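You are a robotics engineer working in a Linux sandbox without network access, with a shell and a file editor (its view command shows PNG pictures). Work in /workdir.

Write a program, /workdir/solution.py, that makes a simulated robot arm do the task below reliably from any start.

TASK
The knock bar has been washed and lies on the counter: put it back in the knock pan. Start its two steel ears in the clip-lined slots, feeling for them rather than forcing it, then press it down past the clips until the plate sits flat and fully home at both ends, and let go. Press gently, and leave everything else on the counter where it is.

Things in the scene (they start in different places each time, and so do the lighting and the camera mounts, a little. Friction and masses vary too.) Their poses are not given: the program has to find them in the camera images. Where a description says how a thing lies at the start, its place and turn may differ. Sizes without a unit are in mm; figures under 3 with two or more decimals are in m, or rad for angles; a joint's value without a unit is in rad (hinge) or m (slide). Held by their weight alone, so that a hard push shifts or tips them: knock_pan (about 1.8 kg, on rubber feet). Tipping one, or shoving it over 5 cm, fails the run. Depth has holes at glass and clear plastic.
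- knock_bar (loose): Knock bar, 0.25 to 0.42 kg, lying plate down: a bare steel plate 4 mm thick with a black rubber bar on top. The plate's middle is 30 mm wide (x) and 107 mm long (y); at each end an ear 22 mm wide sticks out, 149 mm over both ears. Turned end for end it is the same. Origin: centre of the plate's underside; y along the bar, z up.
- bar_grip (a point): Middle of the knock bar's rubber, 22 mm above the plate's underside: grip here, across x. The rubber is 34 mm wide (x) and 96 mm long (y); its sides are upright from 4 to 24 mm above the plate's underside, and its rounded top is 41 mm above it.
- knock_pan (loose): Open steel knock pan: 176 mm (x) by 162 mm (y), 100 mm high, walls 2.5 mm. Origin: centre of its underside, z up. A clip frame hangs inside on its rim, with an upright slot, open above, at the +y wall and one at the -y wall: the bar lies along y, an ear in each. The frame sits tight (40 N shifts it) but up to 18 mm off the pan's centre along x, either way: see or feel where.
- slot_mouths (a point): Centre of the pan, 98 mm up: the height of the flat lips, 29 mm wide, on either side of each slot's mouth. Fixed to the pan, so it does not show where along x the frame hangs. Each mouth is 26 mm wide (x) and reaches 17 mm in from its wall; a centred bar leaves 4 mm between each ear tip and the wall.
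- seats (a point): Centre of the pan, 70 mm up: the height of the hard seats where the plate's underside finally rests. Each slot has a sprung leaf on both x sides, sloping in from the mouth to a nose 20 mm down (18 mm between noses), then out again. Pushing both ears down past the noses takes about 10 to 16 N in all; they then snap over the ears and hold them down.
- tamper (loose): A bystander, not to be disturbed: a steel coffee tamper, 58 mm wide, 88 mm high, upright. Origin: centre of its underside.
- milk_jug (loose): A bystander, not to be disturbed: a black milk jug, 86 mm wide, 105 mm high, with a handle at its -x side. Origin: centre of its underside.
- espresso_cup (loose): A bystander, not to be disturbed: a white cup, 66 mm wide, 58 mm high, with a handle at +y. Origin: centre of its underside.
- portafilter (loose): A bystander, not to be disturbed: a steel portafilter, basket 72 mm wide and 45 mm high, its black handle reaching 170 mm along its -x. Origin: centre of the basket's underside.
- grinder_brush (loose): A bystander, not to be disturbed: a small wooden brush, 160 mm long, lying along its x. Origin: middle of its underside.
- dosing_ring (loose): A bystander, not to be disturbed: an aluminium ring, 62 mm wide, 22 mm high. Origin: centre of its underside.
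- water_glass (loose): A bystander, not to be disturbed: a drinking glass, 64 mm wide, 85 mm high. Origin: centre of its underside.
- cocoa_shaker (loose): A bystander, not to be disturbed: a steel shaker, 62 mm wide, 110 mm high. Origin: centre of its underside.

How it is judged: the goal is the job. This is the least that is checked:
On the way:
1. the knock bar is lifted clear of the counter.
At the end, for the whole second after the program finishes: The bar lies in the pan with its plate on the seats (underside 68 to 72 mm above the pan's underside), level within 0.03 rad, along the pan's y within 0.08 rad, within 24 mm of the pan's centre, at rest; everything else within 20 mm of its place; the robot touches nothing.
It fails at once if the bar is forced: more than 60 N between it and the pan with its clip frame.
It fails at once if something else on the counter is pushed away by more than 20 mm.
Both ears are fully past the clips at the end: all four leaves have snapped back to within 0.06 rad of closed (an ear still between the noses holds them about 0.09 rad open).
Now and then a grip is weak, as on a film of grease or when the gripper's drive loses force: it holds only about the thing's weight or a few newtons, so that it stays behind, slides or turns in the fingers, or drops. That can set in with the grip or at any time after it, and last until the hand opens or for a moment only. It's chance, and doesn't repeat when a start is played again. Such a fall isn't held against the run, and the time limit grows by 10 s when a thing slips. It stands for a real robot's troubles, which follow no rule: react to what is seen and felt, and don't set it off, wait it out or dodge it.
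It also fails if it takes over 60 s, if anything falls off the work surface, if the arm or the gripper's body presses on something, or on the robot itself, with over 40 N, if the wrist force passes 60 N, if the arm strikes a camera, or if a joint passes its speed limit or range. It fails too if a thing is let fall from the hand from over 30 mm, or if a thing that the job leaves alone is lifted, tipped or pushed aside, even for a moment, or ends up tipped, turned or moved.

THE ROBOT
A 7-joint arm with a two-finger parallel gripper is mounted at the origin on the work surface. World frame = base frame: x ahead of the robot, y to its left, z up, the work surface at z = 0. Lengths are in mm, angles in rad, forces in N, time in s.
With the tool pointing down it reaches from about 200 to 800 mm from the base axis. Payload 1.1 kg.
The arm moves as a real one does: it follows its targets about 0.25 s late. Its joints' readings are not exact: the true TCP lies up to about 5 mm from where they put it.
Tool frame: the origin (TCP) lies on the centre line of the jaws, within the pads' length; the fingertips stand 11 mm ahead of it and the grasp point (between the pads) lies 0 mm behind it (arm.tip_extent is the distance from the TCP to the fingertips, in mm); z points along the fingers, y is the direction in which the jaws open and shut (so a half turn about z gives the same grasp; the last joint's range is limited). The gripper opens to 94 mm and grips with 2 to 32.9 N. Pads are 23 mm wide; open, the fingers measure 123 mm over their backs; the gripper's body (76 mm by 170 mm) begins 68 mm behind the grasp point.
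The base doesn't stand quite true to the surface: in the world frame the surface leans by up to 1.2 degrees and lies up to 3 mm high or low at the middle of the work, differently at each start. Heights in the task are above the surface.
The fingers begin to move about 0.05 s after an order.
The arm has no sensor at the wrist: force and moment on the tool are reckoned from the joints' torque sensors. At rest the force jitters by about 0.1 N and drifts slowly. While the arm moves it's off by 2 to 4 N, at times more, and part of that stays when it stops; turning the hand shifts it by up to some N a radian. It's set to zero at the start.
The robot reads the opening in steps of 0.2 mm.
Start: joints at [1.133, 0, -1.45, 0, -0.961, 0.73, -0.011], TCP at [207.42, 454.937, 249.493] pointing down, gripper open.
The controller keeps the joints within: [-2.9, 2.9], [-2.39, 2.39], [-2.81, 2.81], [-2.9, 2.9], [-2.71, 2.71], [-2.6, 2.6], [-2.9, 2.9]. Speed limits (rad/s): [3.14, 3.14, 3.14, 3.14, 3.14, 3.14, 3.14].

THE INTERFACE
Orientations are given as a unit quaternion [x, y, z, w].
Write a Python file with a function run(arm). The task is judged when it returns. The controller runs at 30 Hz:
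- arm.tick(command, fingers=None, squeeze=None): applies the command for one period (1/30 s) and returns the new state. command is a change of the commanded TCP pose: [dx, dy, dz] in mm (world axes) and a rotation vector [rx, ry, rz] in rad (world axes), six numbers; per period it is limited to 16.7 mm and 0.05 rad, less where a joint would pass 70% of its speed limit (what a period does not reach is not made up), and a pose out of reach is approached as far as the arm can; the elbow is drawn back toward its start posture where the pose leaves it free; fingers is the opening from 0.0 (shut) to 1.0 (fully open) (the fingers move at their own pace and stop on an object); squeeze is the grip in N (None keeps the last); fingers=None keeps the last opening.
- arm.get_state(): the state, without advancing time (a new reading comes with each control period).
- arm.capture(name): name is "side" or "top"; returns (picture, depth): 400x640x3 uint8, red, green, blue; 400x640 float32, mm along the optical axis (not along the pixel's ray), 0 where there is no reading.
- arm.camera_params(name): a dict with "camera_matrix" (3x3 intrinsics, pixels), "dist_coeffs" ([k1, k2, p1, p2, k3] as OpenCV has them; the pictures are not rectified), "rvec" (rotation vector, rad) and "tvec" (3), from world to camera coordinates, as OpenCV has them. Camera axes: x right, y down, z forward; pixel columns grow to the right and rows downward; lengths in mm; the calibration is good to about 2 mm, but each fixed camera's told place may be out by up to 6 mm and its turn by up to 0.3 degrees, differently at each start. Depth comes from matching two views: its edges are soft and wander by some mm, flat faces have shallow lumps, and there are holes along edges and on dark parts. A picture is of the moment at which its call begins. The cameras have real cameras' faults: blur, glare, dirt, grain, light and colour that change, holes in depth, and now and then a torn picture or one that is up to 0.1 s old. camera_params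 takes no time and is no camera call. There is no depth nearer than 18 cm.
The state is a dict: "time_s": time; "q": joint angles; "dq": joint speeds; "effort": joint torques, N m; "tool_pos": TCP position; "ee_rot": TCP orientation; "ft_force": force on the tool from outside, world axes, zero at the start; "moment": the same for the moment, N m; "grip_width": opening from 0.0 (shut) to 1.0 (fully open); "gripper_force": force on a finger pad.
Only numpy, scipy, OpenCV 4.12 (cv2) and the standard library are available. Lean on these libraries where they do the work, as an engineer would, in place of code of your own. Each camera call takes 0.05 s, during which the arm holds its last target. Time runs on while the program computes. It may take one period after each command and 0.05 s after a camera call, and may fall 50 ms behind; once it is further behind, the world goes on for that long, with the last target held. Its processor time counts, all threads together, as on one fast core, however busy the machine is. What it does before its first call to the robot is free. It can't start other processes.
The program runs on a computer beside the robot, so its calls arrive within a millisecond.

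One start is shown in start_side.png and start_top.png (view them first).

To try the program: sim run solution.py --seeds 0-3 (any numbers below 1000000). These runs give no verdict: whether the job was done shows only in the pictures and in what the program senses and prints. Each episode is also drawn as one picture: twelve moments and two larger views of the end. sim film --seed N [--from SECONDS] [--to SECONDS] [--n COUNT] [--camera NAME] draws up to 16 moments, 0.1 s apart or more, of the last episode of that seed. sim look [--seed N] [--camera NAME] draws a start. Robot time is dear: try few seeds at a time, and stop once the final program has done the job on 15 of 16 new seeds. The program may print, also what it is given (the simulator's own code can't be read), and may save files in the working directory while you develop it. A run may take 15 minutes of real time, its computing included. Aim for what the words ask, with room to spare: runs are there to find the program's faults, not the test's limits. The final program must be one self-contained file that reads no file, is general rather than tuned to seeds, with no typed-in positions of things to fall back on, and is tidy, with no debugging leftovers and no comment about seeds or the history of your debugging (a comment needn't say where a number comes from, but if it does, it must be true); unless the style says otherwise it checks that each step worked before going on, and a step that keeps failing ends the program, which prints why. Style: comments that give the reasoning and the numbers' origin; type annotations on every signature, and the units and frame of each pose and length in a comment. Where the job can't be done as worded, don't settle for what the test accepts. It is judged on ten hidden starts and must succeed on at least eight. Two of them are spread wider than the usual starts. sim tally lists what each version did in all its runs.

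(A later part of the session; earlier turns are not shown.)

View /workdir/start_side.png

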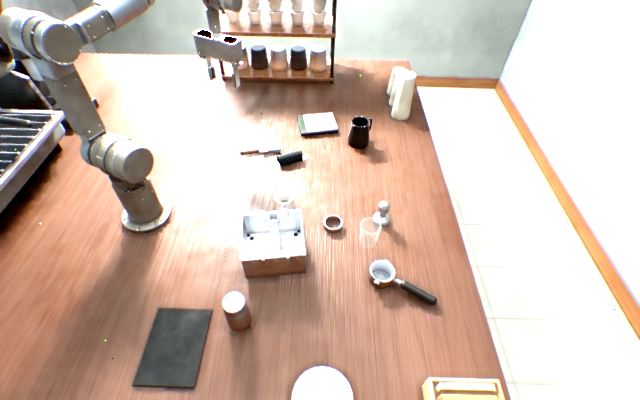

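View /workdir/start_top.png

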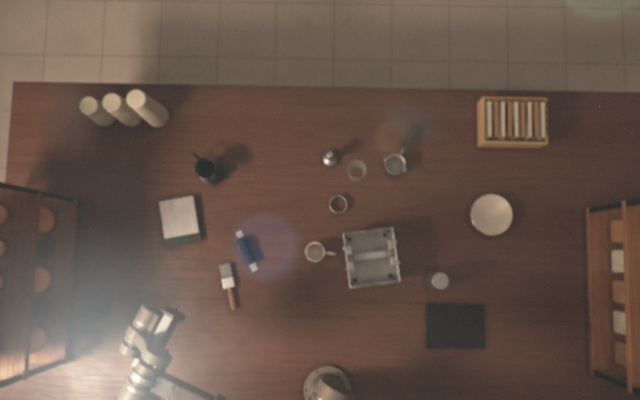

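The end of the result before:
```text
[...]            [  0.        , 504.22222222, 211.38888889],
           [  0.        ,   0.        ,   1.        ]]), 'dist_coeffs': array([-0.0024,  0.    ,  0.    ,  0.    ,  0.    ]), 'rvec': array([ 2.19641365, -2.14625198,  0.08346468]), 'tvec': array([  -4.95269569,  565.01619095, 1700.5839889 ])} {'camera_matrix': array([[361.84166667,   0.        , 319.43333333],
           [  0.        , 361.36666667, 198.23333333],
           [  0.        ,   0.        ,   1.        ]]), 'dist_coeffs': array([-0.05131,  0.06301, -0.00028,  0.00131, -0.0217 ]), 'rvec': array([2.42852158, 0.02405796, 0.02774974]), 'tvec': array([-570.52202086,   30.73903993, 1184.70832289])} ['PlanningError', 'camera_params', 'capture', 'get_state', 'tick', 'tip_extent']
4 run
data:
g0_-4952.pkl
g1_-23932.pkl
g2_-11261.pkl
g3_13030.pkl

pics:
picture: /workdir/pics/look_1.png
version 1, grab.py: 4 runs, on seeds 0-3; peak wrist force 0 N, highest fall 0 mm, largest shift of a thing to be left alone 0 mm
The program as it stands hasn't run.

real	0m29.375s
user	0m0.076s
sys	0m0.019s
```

```bash
cd /workdir; cat > v.py <<'E'
import pickle,glob,cv2,numpy as np
fs=sorted(glob.glob('data/g*.pkl'))
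for cam in ('top','side'):
  rows=[]
  for f in fs[:4]:
    d=pickle.load(open(f,'rb')); p=d[cam+'_p']
    im,dep=d[cam][0]
    R=cv2.Rodrigues(p['rvec'])[0];K=p['camera_matrix']
    uv=np.stack(np.meshgrid(np.arange(640),np.arange(400)),-1).reshape(-1,1,2).astype(np.float32)
    n=cv2.undistortPoints(uv,K,p['dist_coeffs']).reshape(400,640,2)
    P=(np.dstack([n,np.ones((400,640))])*dep[...,None]-p['tvec'])@R
    print(cam,-R.T@p['tvec'])
    h=cv2.applyColorMap(np.clip((P[...,2]+10)*2,0,255).astype(np.uint8),cv2.COLORMAP_TURBO);h[dep==0]=0
    sl=(slice(110,350),slice(150,510))
    rows.append(cv2.resize(np.hstack([im[sl][...,::-1],h[sl]]),None,fx=2,fy=2,interpolation=cv2.INTER_CUBIC))
  cv2.imwrite(f'pics/{cam}.png',np.vstack(rows))
E
python3 v.py
```

View /workdir/pics/top.png

View /workdir/pics/side.png

View /workdir/pics/look_1.png

```text
top [ 414.293977    -12.1760054  1743.40642824]
top [ 429.78486332   -9.56894222 1746.71186729]
top [ 442.60850882  -32.04117011 1723.86048966]
top [ 4.53389525e+02 -3.66412304e-01  1.74450557e+03]
side [ 553.42931594 -745.97383393  931.2427753 ]
side [ 584.87807563 -759.61897911  962.62072256]
side [ 592.76113802 -774.86504875  931.53748857]
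side [ 607.77622373 -749.07500333  952.05849509]
```

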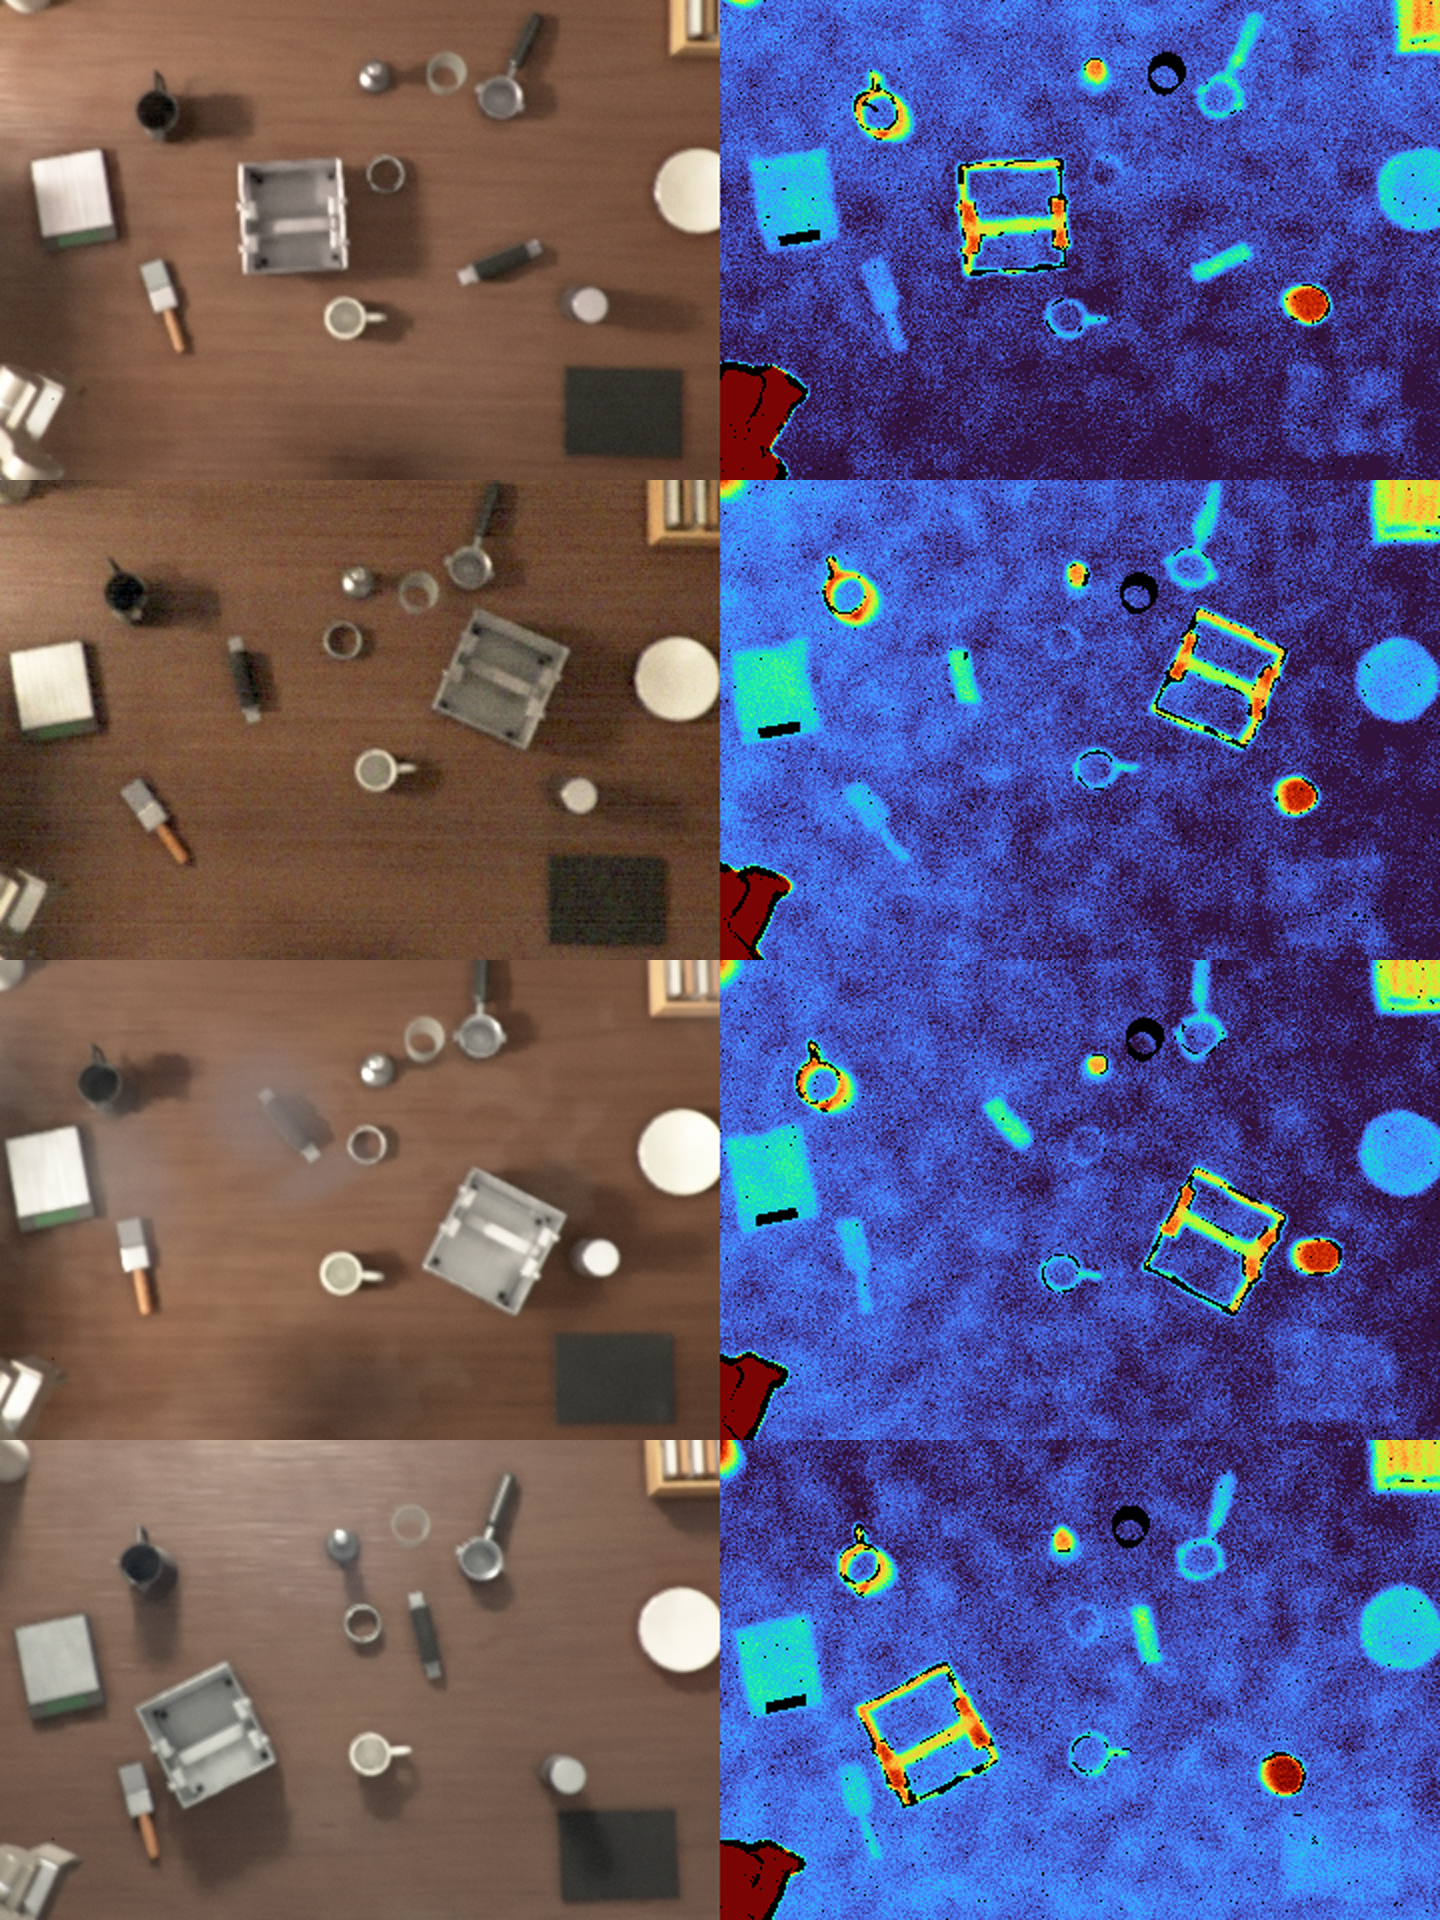

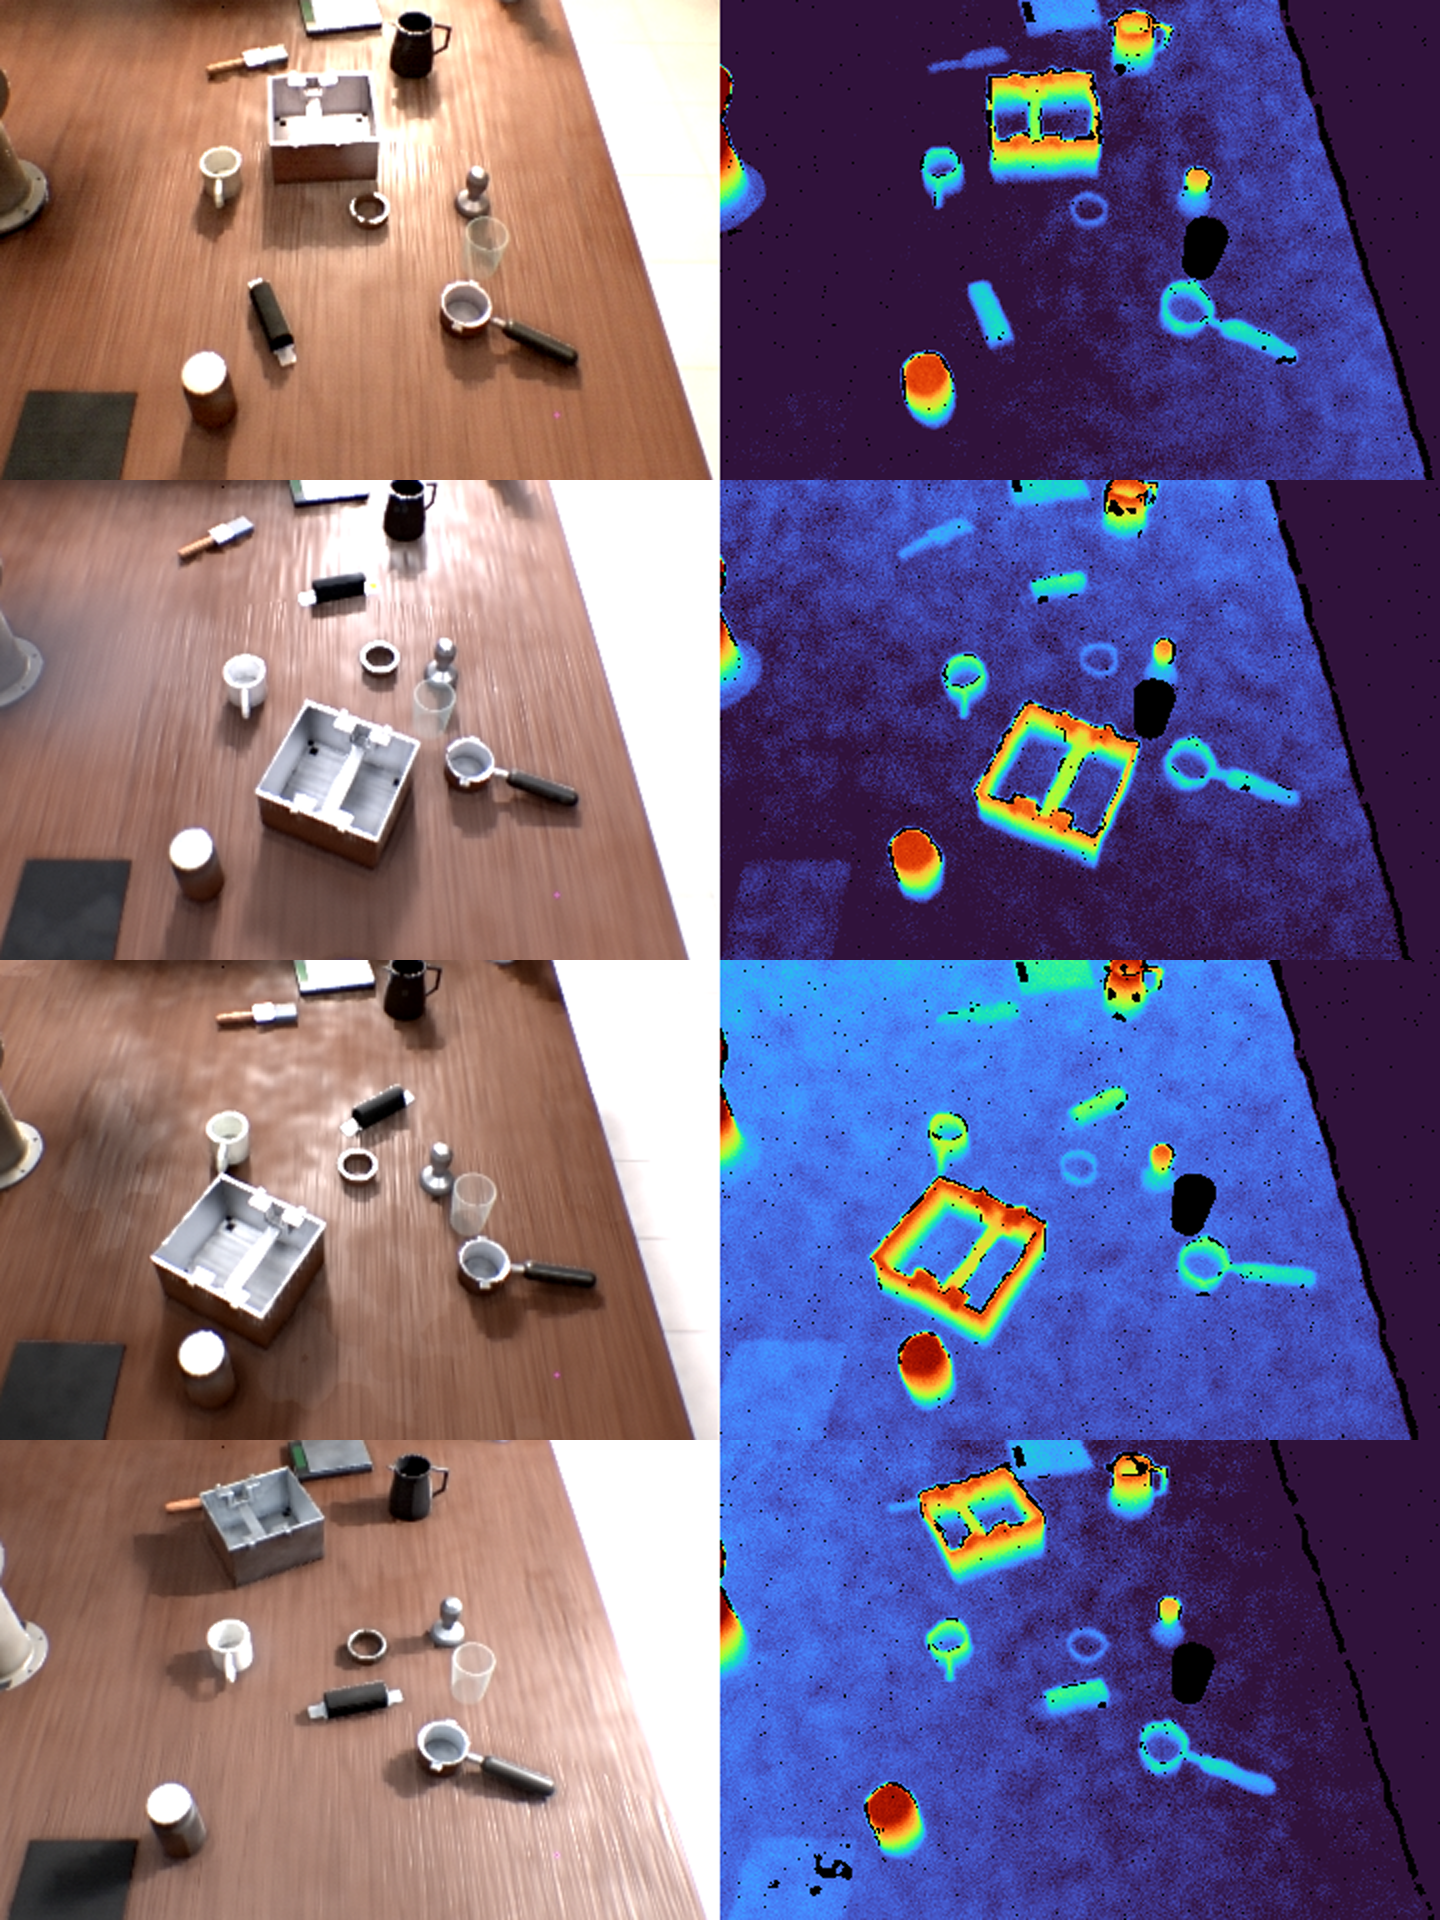

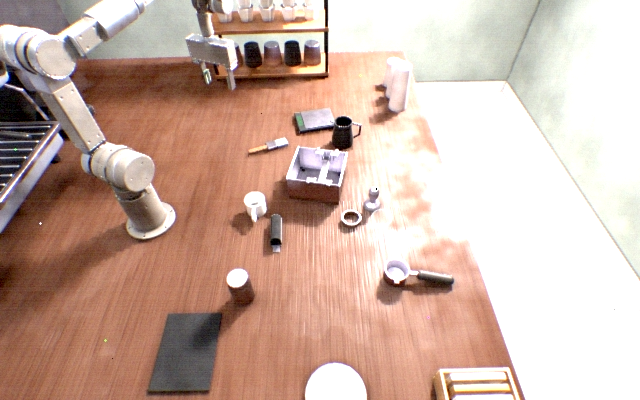

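```bash
cd /workdir; cat > v2.py <<'E'
import pickle,glob,cv2,numpy as np,warnings
warnings.simplefilter('ignore')
fs=sorted(glob.glob('data/g*.pkl'))
def load(d,cam):
    p=d[cam+'_p']
    im=np.median([a for a,b in d[cam]],0); D=np.array([b for a,b in d[cam]]);D[D==0]=np.nan
    dep=np.nanmean(D,0)
    R=cv2.Rodrigues(p['rvec'])[0];K=p['camera_matrix']
    uv=np.stack(np.meshgrid(np.arange(640),np.arange(400)),-1).reshape(-1,1,2).astype(np.float32)
    n=cv2.undistortPoints(uv,K,p['dist_coeffs']).reshape(400,640,2)
    P=(np.dstack([n,np.ones((400,640))])*dep[...,None]-p['tvec'])@R
    Q=P.reshape(-1,3);Q=Q[(Q[:,0]>200)&(Q[:,0]<800)&(abs(Q[:,1])<450)&(abs(Q[:,2])<40)]
    m=np.ones(len(Q),bool);A=np.c_[Q[:,:2]-[450,0],np.ones(len(Q))]
    for t in (15,8,5,5):
        c=np.linalg.lstsq(A[m],Q[m,2],rcond=None)[0];m=abs(A@c-Q[:,2])<t
    print(cam,c.round(4),np.std((A@c-Q[:,2])[m]),'temporal',np.nanmedian(np.nanstd(D,0)[150:300,200:450]))
    return im,P,c,p
pans=[(300,215),(402,208),(397,250),(253,256)];bars=[(400,240),(272,208),(295,192),(362,207)]
pans[0]=(296,218)
rows=[];rows2=[]
for f,pp,bb in zip(fs,pans,bars):
    d=pickle.load(open(f,'rb'));row=[];row2=[]
    for cam in ('top','side'):
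        im,P,c,p=load(d,cam)
        H=P[...,2]-(P[...,0]-450)*c[0]-P[...,1]*c[1]-c[2]
        if cam=='top': C=np.nanmean(P[pp[1]-3:pp[1]+3,pp[0]-3:pp[0]+3],(0,1));B=P[bb[1],bb[0]]
        for c0,z,r,sc in ((C,98,row,2),(B,20,row2,4)):
            g=np.arange(-130,130,.6);X,Y=np.meshgrid(c0[0]+g,c0[1]-g)
            W=np.dstack([X,Y,z+(X-450)*c[0]+Y*c[1]+c[2]]).reshape(-1,3)
            uv=cv2.projectPoints(W,p['rvec'],p['tvec'],p['camera_matrix'],p['dist_coeffs'])[0].reshape(len(g),len(g),2).astype(np.float32)
            r.append(cv2.remap(im[...,::-1].astype(np.uint8),uv,None,cv2.INTER_CUBIC))
            h=cv2.applyColorMap(np.clip(np.nan_to_num(H+10)*sc,0,255).astype(np.uint8),cv2.COLORMAP_TURBO);h[np.isnan(H)]=0
            r.append(cv2.remap(h,uv,None,cv2.INTER_NEAREST))
    rows.append(np.hstack(row));rows2.append(np.hstack(row2))
cv2.imwrite('pics/a.png',np.vstack(rows));cv2.imwrite('pics/b.png',np.vstack(rows2))
E
python3 v2.py
```

View /workdir/pics/a.png

View /workdir/pics/b.png

```text
top [ 1.9400e-02  1.4000e-03 -3.4916e+00] 2.3397927131745875 temporal 3.948971
side [ 1.91000e-02 -2.00000e-04 -1.19958e+01] 1.5630774839674666 temporal 2.1593409
top [ 0.0068  0.014  -1.0511] 2.340029076406145 temporal 3.9662473
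side [ 0.0069  0.0149 -4.6142] 1.6441076922962408 temporal 2.248848
top [-0.0019  0.011  -1.5929] 2.3264774663342296 temporal 3.8519592
side [-7.1000e-03  1.2500e-02  7.6951e+00] 1.6737325304074713 temporal 2.1925192
top [-0.0184  0.0038  3.7064] 2.3517930125579594 temporal 3.9238024
side [-0.0205 -0.0017 -0.6251] 1.4807090883574534 temporal 2.177469
```

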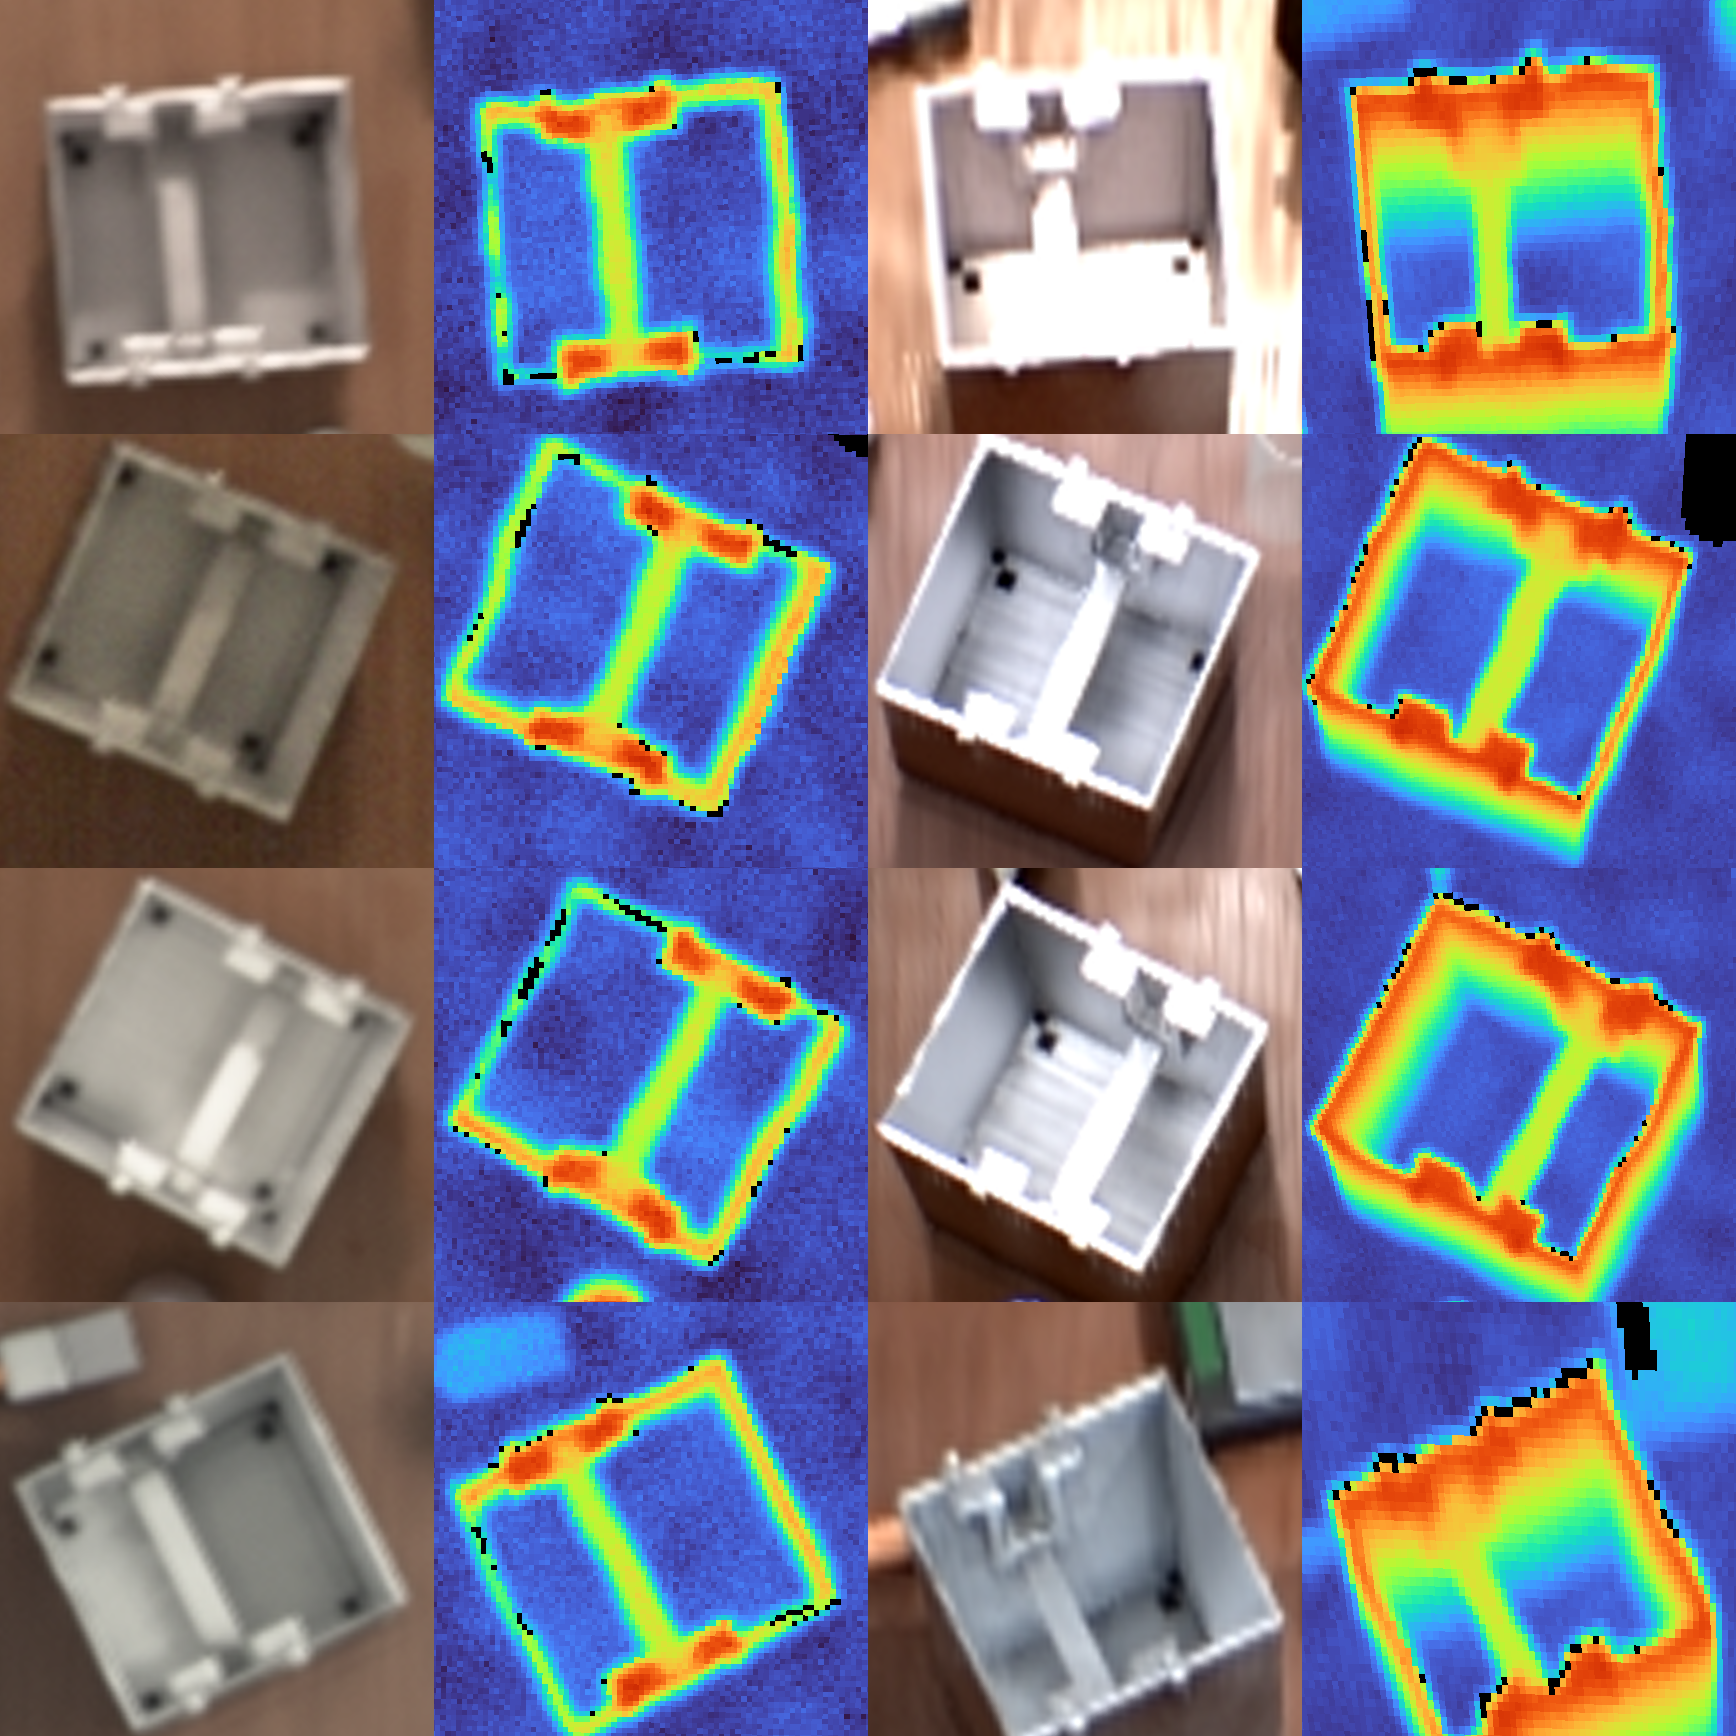

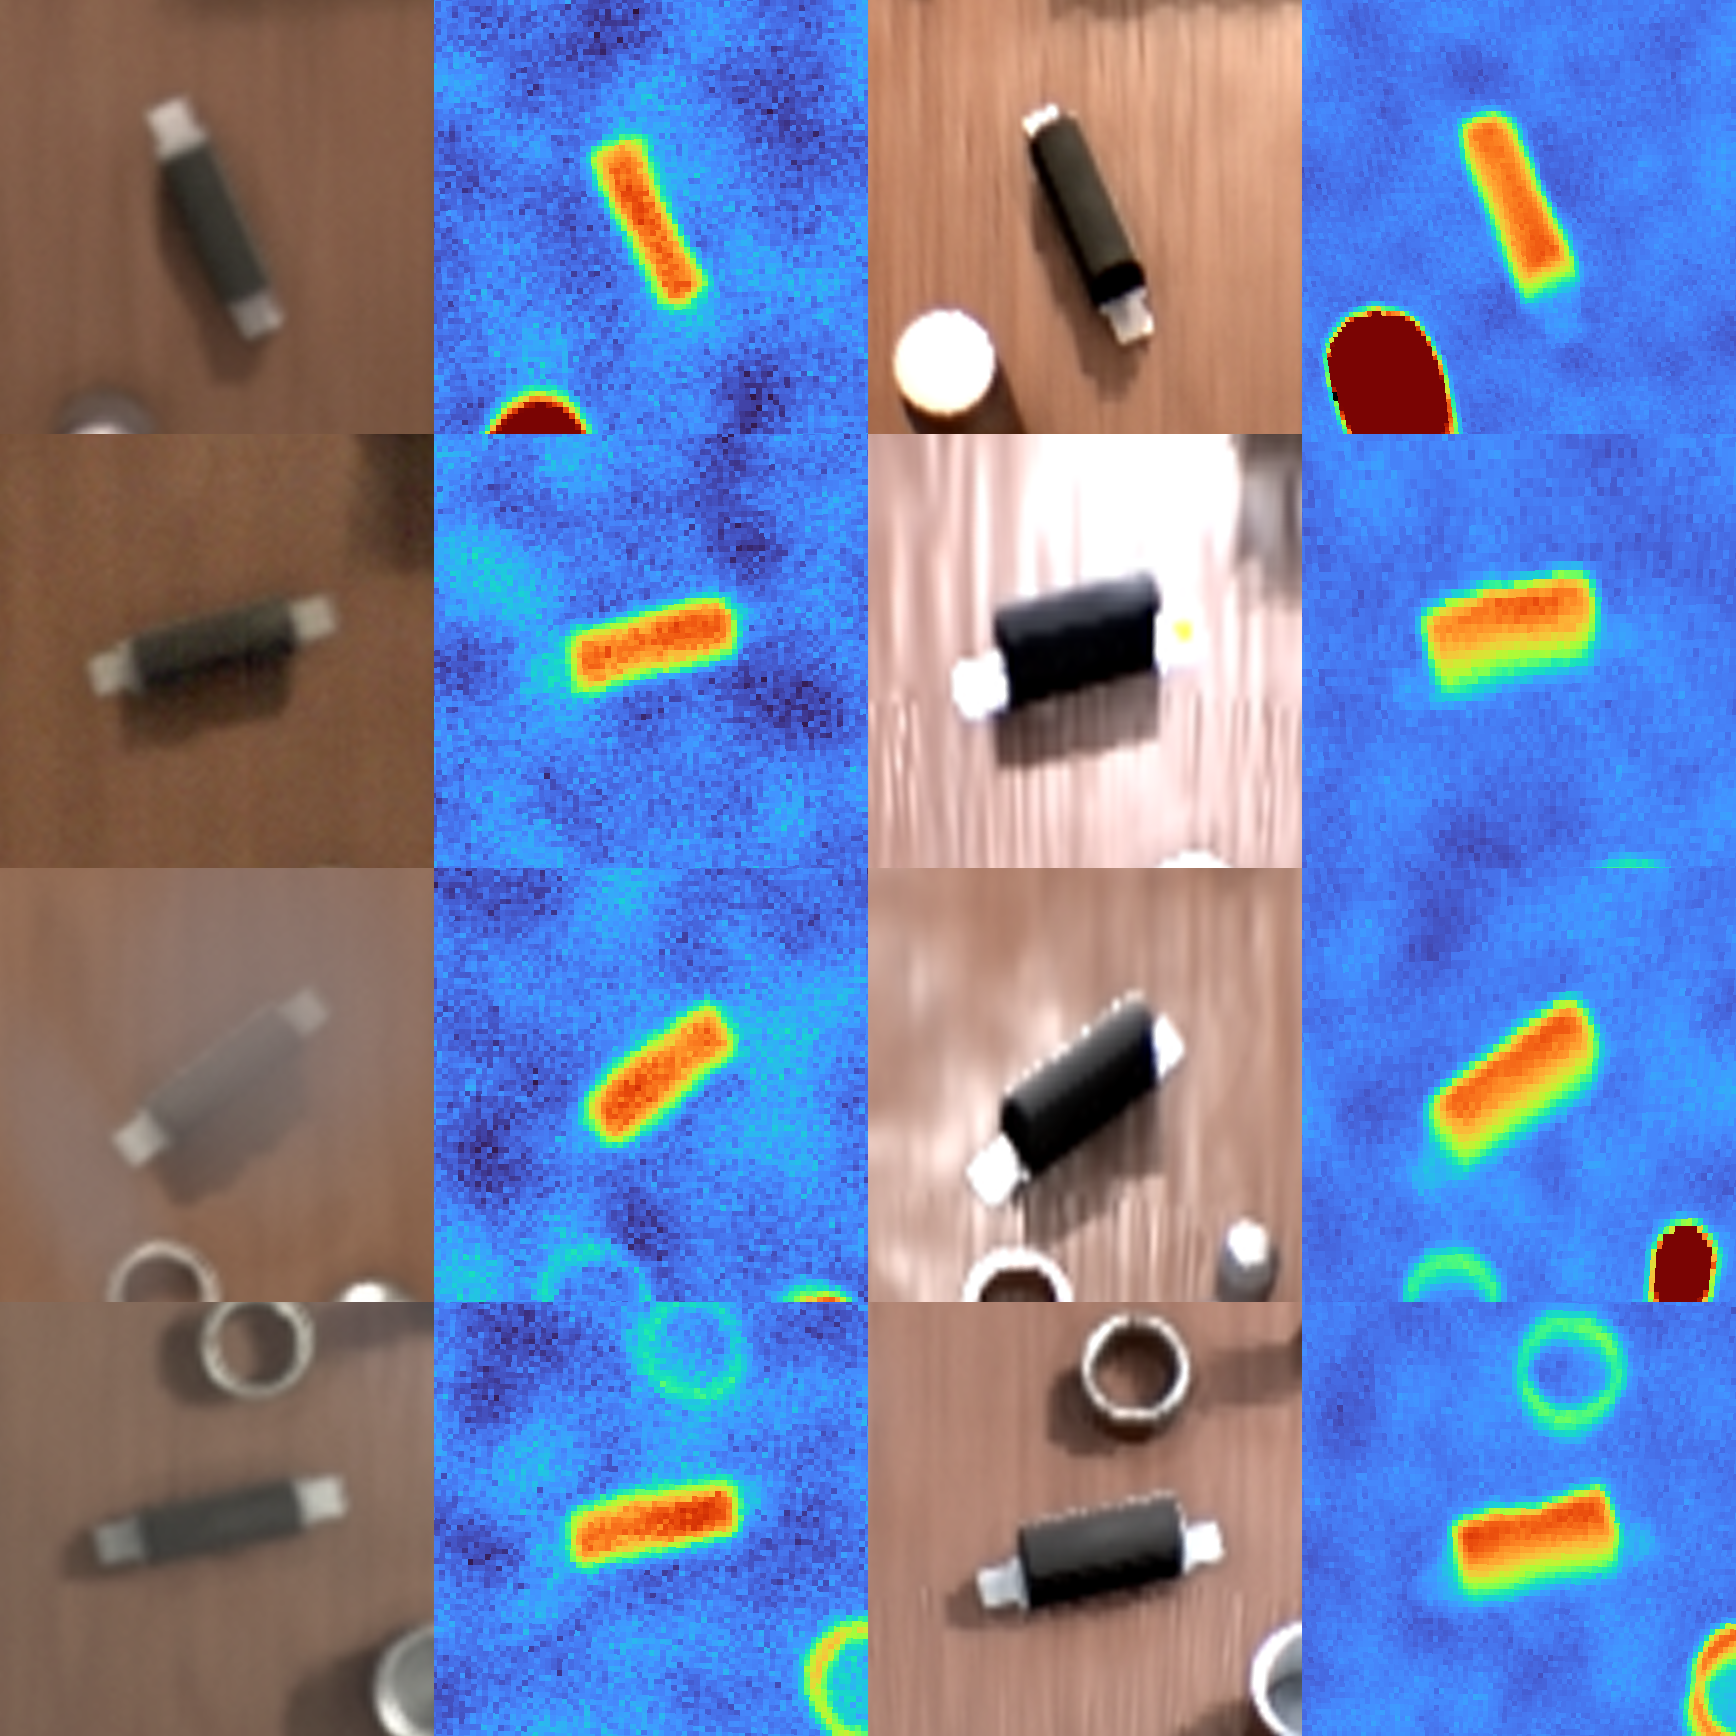

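```bash
cd /workdir; cat > per.py <<'E'
import cv2, numpy as np
from scipy.optimize import least_squares
from scipy.spatial.transform import Rotation as Rot
from scipy import ndimage
MID=np.array([450.,0,0])
def rz(a): return Rot.from_rotvec([0,0,a]).as_matrix()
class Cam:
    def __init__(s,p,frames):
        s.K,s.dist=p['camera_matrix'],p['dist_coeffs']
        R=cv2.Rodrigues(p['rvec'])[0]; s.R=R.T; s.eye=-R.T@p['tvec']
        uv=np.stack(np.meshgrid(np.arange(640),np.arange(400)),-1).reshape(-1,1,2).astype(np.float32)
        s.n=np.dstack([cv2.undistortPoints(uv,s.K,s.dist).reshape(400,640,2),np.ones((400,640))])
        s.set(frames)
        Q=(s.eye+(s.n@s.R.T)*s.depth[...,None])[::3,::3].reshape(-1,3)
        Q=Q[(Q[:,0]>200)&(Q[:,0]<800)&(abs(Q[:,1])<450)&(abs(Q[:,2])<40)]
        m=np.ones(len(Q),bool);A=np.c_[Q[:,:2]-MID[:2],np.ones(len(Q))]
        for t in (15,8,5,5):
            c=np.linalg.lstsq(A[m],Q[m,2],rcond=None)[0];m=abs(A@c-Q[:,2])<t
        s.lean=np.array([c[1],-c[0],0]);L=Rot.from_rotvec(-s.lean).as_matrix()
        s.eye=L@(s.eye-MID-[0,0,c[2]])+MID; s.R=L@s.R; s.rays=(s.n@s.R.T).astype(np.float32)
    def set(s,frames):
        s.im=np.mean([a for a,b in frames],0).astype(np.float32);D=np.array([b for a,b in frames]);k=(D>0).sum(0)
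        s.depth=np.where(k>=2,D.sum(0)/np.maximum(k,1),np.nan).astype(np.float32)
    def proj(s,P):
        return cv2.projectPoints(np.asarray(P,float).reshape(-1,3),cv2.Rodrigues(s.R.T)[0],-s.R.T@s.eye,s.K,s.dist)[0].reshape(-1,2)
    def H(s): return s.eye[2]+s.rays[...,2]*s.depth
def box(x,y,z): return np.array([x,y,z],float).T
def pan_boxes(o,sz=64,sw=9):
    b=[box((-88,88),(-81,81),(0,5))]
    for g in(-1,1):
        b+=[box(sorted((g*85.5,g*88)),(-81,81),(0,100)),box((-88,88),sorted((g*78.5,g*81)),(0,100)),box((o-15,o+15),sorted((g*61.5,g*78.5)),(62,70))]
        for h in(-1,1): b+=[box(sorted((o+h*13,o+h*42)),sorted((g*61.5,g*78.5)),(95,98)),box(sorted((o+h*10,o+h*14)),sorted((g*63,g*77)),(74,92))]
    return np.array(b+[box((o-sw,o+sw),(-62,62),(sz-3,sz))])
BAR=np.array([box((-15,15),(-53.5,53.5),(0,4)),box((-11,11),(-74.5,74.5),(0,4)),box((-17,17),(-48,48),(4,30)),box((-13.5,13.5),(-48,48),(4,36.5)),box((-8,8),(-48,48),(4,40.5))])
def cast(eye,rays,boxes,R,p):
    o=((eye-p)@R).astype(np.float32); inv=np.ascontiguousarray((1/(rays.reshape(-1,3)@R.astype(np.float32))).T)
    best=(-eye[2]/rays[...,2]).ravel().astype(np.float32)
    for lo,hi in boxes.astype(np.float32):
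        a=(lo-o)[:,None]*inv;b=(hi-o)[:,None]*inv
        n=np.minimum(a,b).max(0);f=np.maximum(a,b).min(0)
        best=np.where((n<f)&(n<best),n,best)
    return best.reshape(rays.shape[:2])
class Win:
    def __init__(s,cam,boxes,R,p,S=3,pad=6):
        lo,hi=boxes[:,0].min(0),boxes[:,1].max(0)
        C=np.array(np.meshgrid(*zip(lo,hi))).reshape(3,-1).T@R.T+p
        uv=cam.proj(C);a=np.maximum(uv.min(0).astype(int)-pad,0);b=uv.max(0).astype(int)+pad
        s.sl=np.s_[a[1]:b[1],a[0]:b[0]];s.cam=cam;s.S=S
        s.rays=cv2.resize(cam.rays[s.sl],None,fx=S,fy=S,interpolation=cv2.INTER_LINEAR);s.d=cam.depth[s.sl];s.ok=np.isfinite(s.d)
    def render(s,boxes,R,p,fat=5,sig=1.):
        d=cast(s.cam.eye,s.rays,boxes,R,p)
        d=cv2.erode(d,np.ones((fat,fat),np.uint8))
        return cv2.GaussianBlur(cv2.resize(d,s.d.shape[::-1],interpolation=cv2.INTER_AREA),(0,0),sig)
def fit(f,x0,steps,scale=6):
    x0=np.array(x0,float);steps=np.array(steps,float)
    jac=lambda u:np.stack([(f(x0+(u+e)*steps)-f(x0+(u-e)*steps))/2 for e in np.eye(len(u))],1)
    r=least_squares(lambda u:f(x0+u*steps),np.zeros(len(x0)),jac,loss='soft_l1',f_scale=scale,max_nfev=8,ftol=1e-3,x_scale=5)
    return x0+r.x*steps,r.cost/len(r.fun)
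CELL=4.;X0,Y0=120.,-520.
def hmap(cam,z):
    X,Y=np.meshgrid(np.arange(X0,880,CELL),np.arange(Y0,520,CELL))
    uv=cam.proj(np.dstack([X,Y,X*0+z])).reshape(*X.shape,2).astype(np.float32)
    H=cam.H();H=cv2.inpaint(np.clip(np.nan_to_num(H)+20,0,255).astype(np.uint8),np.isnan(H).astype(np.uint8),2,cv2.INPAINT_NS).astype(np.float32)-20
    return cv2.remap(H,uv,None,cv2.INTER_LINEAR)
def templ(boxes,yaw,n,fat):
    X,Y=np.meshgrid(*[np.arange(-n,n+1)*CELL]*2);c,s=np.cos(yaw),np.sin(yaw);x,y=c*X+s*Y,-s*X+c*Y;T=np.zeros(X.shape,np.float32)
    for lo,hi in boxes: T=np.maximum(T,hi[2]*((x>lo[0]-fat)&(x<hi[0]+fat)&(y>lo[1]-fat)&(y<hi[1]+fat)))
    return cv2.GaussianBlur(T.astype(np.float32),(0,0),1),x,y
def match(H,boxes,n,fat,half):
    best=[]
    for yaw in np.arange(-90,90,5)*np.pi/180:
        T,x,y=templ(boxes,yaw,n,fat);M=((abs(x)<half[0])&(abs(y)<half[1])).astype(np.float32)
        e=(cv2.matchTemplate(H*H,M,cv2.TM_CCORR)-2*cv2.matchTemplate(H,T*M,cv2.TM_CCORR))/(T*T*M).sum()+1
        v,_,l,_=cv2.minMaxLoc(e);best.append((v,X0+(l[0]+n)*CELL,Y0+(l[1]+n)*CELL,yaw))
    return sorted(best)
E
cat > t1.py <<'E'
from per import *
import pickle,glob,time
for f in sorted(glob.glob('data/g*.pkl')):
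    d=pickle.load(open(f,'rb'));t=time.time();cams=[Cam(d[c+'_p'],d[c]) for c in('top','side')];t1=time.time()
    Hp=hmap(cams[0],85);P=min((match(Hp,pan_boxes(o),32,2,(96,89))[0],o) for o in(-12,0,12));B=match(hmap(cams[0],30),BAR,22,0,(30,76))
    print(np.round(P[0],2),P[1],np.round(B[0],2),[np.round(b,2) for b in B if np.hypot(b[1]-B[0][1],b[2]-B[0][2])>50][:1],t1-t,time.time()-t1)
    for c in cams:
        x=[*P[0][1:3],0,P[0][3],P[1],64,9];w=Win(c,pan_boxes(0),rz(x[3]),np.array(x[:3]))
        for fat,sig in((5,1),(7,1),(7,1.4),(9,1),(5,.7),(3,1)):
            t=time.time()
            x,e=fit(lambda x:(w.render(pan_boxes(*x[4:]),rz(x[3]),x[:3],fat,sig)-w.d)[w.ok],x,[1,1,1,.01,1,1,1]);print('  pan',fat,sig,x.round(3),round(e,1),round(time.time()-t,2))
        x=[*B[0][1:3],0,B[0][3]];w=Win(c,BAR,rz(x[3]),np.array(x[:3]))
        for fat,sig in((1,1),(3,1),(5,1),(3,1.4),(3,.7)):
            x,e=fit(lambda x:(w.render(BAR,rz(x[3]),x[:3],fat,sig)-w.d)[w.ok],x,[1,1,1,.02]);print('  bar',fat,sig,x.round(3),round(e,2))
E
python3 -c "
import numpy as np;np.set_printoptions(suppress=True,linewidth=150);exec(open('t1.py').read())"
```

```text
[  0.11 536.   128.     0.09] -12 [   0.05  472.   -220.      0.44] [array([  0.31, 412.  , 356.  ,  -1.31])] 0.2531297206878662 0.5251078605651855
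  pan 5 1 [538.361 130.749 -11.406   0.089 -14.916  71.867   9.872] 20.6 0.72
  pan 7 1 [538.897 131.614 -20.393   0.089 -15.498  80.686   8.664] 23.7 0.59
  pan 7 1.4 [538.918 131.514 -18.034   0.09  -15.682  81.719   8.24 ] 22.7 0.25
  pan 9 1 [539.339 132.369 -27.928   0.089 -16.141  88.89    7.392] 27.2 0.43
  pan 5 0.7 [538.362 130.969 -13.795   0.09  -14.878  73.049   9.799] 24.4 0.71
  pan 3 1 [538.181 130.077  -2.827   0.094 -14.782  63.668  10.767] 17.7 0.51
  bar 1 1 [ 470.849 -220.816   -1.537    0.444] 4.38
  bar 3 1 [ 470.942 -220.712   -3.697    0.437] 5.15
  bar 5 1 [ 471.081 -221.128   -7.304    0.429] 6.08
  bar 3 1.4 [ 471.024 -220.801   -2.891    0.439] 5.06
  bar 3 0.7 [ 470.842 -220.801   -5.451    0.437] 5.33
  pan 5 1 [540.39  139.319  -3.093   0.08  -13.675  62.851   8.128] 15.8 0.61
  pan 7 1 [540.064 140.222  -5.591   0.076 -13.417  65.014   6.998] 19.7 0.52
  pan 7 1.4 [540.257 140.147  -5.376   0.076 -13.755  68.724   6.001] 24.5 0.32
  pan 9 1 [540.094 141.576  -8.646   0.076 -13.578  67.294   5.718] 25.9 0.5
  pan 5 0.7 [540.351 139.05   -3.013   0.078 -13.598  61.655   8.313] 15.9 0.59
  pan 3 1 [540.791 138.217  -0.527   0.076 -14.011  61.652   9.146] 15.1 0.42
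  bar 1 1 [ 471.637 -214.127   -1.757    0.414] 4.5
  bar 3 1 [ 471.414 -213.631   -4.396    0.414] 5.58
  bar 5 1 [ 471.189 -213.131   -6.877    0.413] 7.52
  bar 3 1.4 [ 471.537 -213.886   -3.702    0.412] 6.06
  bar 3 0.7 [ 471.443 -213.565   -4.702    0.413] 5.5
[   0.14  592.   -232.     -0.35] 12 [  0.03 600.   200.    -1.31] [array([  0.36, 376.  , 356.  ,  -0.87])] 0.1693274974822998 0.5249547958374023
  pan 5 1 [ 598.266 -235.64   -15.514   -0.395    5.957   73.706    8.989] 13.0 0.62
  pan 7 1 [ 598.768 -236.688  -24.536   -0.396    5.069   83.464    7.224] 15.8 0.65
  pan 7 1.4 [ 598.605 -236.473  -22.734   -0.396    4.952   84.087    6.919] 16.4 0.64
  pan 9 1 [ 599.318 -237.656  -32.377   -0.396    4.056   91.334    5.675] 19.4 0.65
  pan 5 0.7 [ 598.442 -236.033  -17.981   -0.396    5.865   74.667    9.088] 14.7 0.8
  pan 3 1 [ 597.693 -234.736   -6.5     -0.396    6.403   65.307   10.549] 11.2 0.69
  bar 1 1 [597.391 198.476   0.33   -1.301] 4.64
  bar 3 1 [597.372 198.495  -2.017  -1.299] 4.77
  bar 5 1 [597.387 198.615  -4.816  -1.3  ] 5.78
  bar 3 1.4 [597.233 198.433  -1.377  -1.296] 4.85
  bar 3 0.7 [597.332 198.518  -2.352  -1.302] 5.1
  pan 5 1 [ 594.425 -225.043   -5.044   -0.407    7.015   65.184    9.905] 12.5 1.25
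  pan 7 1 [ 594.176 -223.523   -9.612   -0.405    7.511   68.876    8.706] 16.0 0.82
  pan 7 1.4 [ 594.169 -223.616   -9.417   -0.404    7.912   70.718    8.399] 18.2 0.68
  pan 9 1 [ 593.961 -222.116  -13.944   -0.403    8.365   73.319    7.282] 20.1 0.79
  pan 5 0.7 [ 594.462 -224.944   -5.269   -0.407    6.641   64.087   10.244] 12.7 0.88
  pan 3 1 [ 594.64  -226.194   -1.65    -0.408    6.668   62.633   10.879] 9.9 0.69
  bar 1 1 [592.283 203.681  -1.316  -1.334] 2.23
  bar 3 1 [592.627 204.486  -3.75   -1.337] 3.29
  bar 5 1 [592.683 205.114  -6.095  -1.338] 5.6
  bar 3 1.4 [592.456 204.271  -3.198  -1.339] 4.44
  bar 3 0.7 [592.59  204.819  -4.127  -1.334] 3.04
[   0.13  456.   -220.     -0.52] 12 [  0.02 656.   120.    -0.87] [array([  0.28, 448.  , 376.  ,  -1.31])] 0.12294793128967285 0.514350175857544
  pan 5 1 [ 454.142 -220.619  -12.369   -0.501   15.682   71.246    8.434] 14.3 0.71
  pan 7 1 [ 454.315 -221.787  -21.158   -0.503   15.035   80.057    6.892] 17.2 0.58
  pan 7 1.4 [ 454.563 -221.932  -20.451   -0.503   14.626   82.777    6.444] 17.5 0.5
  pan 9 1 [ 454.549 -223.119  -30.597   -0.503   14.125   89.628    5.353] 20.6 0.79
  pan 5 0.7 [ 454.069 -220.677  -14.647   -0.497   15.846   71.911    8.478] 16.1 0.77
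  pan 3 1 [ 454.139 -219.572   -3.104   -0.498   16.141   62.027    9.732] 12.1 0.87
  bar 1 1 [656.577 119.467  -0.397  -0.878] 4.23
  bar 3 1 [656.835 119.622  -2.688  -0.883] 4.06
  bar 5 1 [657.163 120.043  -5.222  -0.883] 4.57
  bar 3 1.4 [656.786 119.595  -2.076  -0.881] 3.85
  bar 3 0.7 [656.844 119.614  -3.026  -0.883] 4.45
  pan 5 1 [ 447.871 -220.132   -7.07    -0.48    17.002   66.086    8.343] 25.8 1.12
  pan 7 1 [ 447.53  -218.809  -11.014   -0.48    17.201   68.389    7.042] 28.2 0.72
  pan 7 1.4 [ 447.642 -218.986  -10.524   -0.479   17.715   69.974    6.64 ] 30.7 0.57
  pan 9 1 [ 447.328 -217.614  -14.968   -0.48    17.471   71.388    5.535] 31.5 0.85
  pan 5 0.7 [ 447.779 -220.017   -7.327   -0.48    16.84    65.414    8.423] 25.7 0.97
  pan 3 1 [ 448.185 -221.398   -2.973   -0.481   17.018   63.906    9.459] 24.2 0.8
  bar 1 1 [648.445 109.966   0.26   -0.937] 2.48
  bar 3 1 [648.405 110.747  -2.608  -0.934] 3.0
  bar 5 1 [648.425 111.451  -5.336  -0.927] 4.7
  bar 3 1.4 [648.312 110.495  -2.124  -0.938] 3.98
  bar 3 0.7 [648.525 111.036  -2.921  -0.935] 2.8
[  0.14 432.   268.     0.44] -12 [  0.03 596.   -96.    -1.4 ] [array([   0.35,  788.  , -220.  ,    1.13])] 0.13416123390197754 0.5671122074127197
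  pan 5 1 [432.554 269.134 -12.433   0.462 -16.677  72.207   8.773] 16.5 0.87
  pan 7 1 [432.746 270.471 -23.126   0.462 -17.395  82.524   7.294] 18.7 0.62
  pan 7 1.4 [432.751 270.453 -22.387   0.463 -17.583  84.777   6.861] 18.3 0.41
  pan 9 1 [432.736 271.492 -31.169   0.461 -17.791  90.466   5.757] 21.6 0.7
  pan 5 0.7 [432.784 269.626 -17.388   0.464 -17.13   75.564   8.913] 18.5 0.66
  pan 3 1 [432.618 267.952  -2.57    0.465 -16.401  62.341  10.156] 13.7 0.79
  bar 1 1 [594.817 -96.897   0.607  -1.36 ] 3.9
  bar 3 1 [594.508 -96.838  -1.693  -1.358] 4.12
  bar 5 1 [594.573 -96.757  -3.724  -1.363] 5.14
  bar 3 1.4 [594.717 -96.804  -0.983  -1.361] 4.0
  bar 3 0.7 [594.731 -96.845  -2.113  -1.361] 4.63
  pan 5 1 [438.663 258.43   -4.723   0.436 -16.911  62.251   7.78 ] 22.3 0.82
  pan 7 1 [438.852 260.347  -8.268   0.43  -18.339  65.821   6.523] 27.1 0.46
  pan 7 1.4 [438.787 259.842  -7.956   0.429 -18.209  67.215   6.007] 30.2 0.46
  pan 9 1 [438.877 261.887 -11.278   0.423 -19.077  68.474   4.95 ] 32.8 0.41
  pan 5 0.7 [438.747 258.645  -5.253   0.438 -17.116  61.951   8.654] 22.0 0.56
  pan 3 1 [438.766 256.379  -1.467   0.444 -17.651  62.38    9.13 ] 19.1 0.33
  bar 1 1 [ 602.724 -111.853   -0.016   -1.355] 4.08
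  bar 3 1 [ 602.861 -111.446   -2.278   -1.35 ] 4.57
  bar 5 1 [ 602.767 -111.326   -4.274   -1.357] 5.82
  bar 3 1.4 [ 602.812 -111.585   -1.863   -1.355] 4.89
  bar 3 0.7 [ 602.826 -111.544   -2.012   -1.354] 4.73
```

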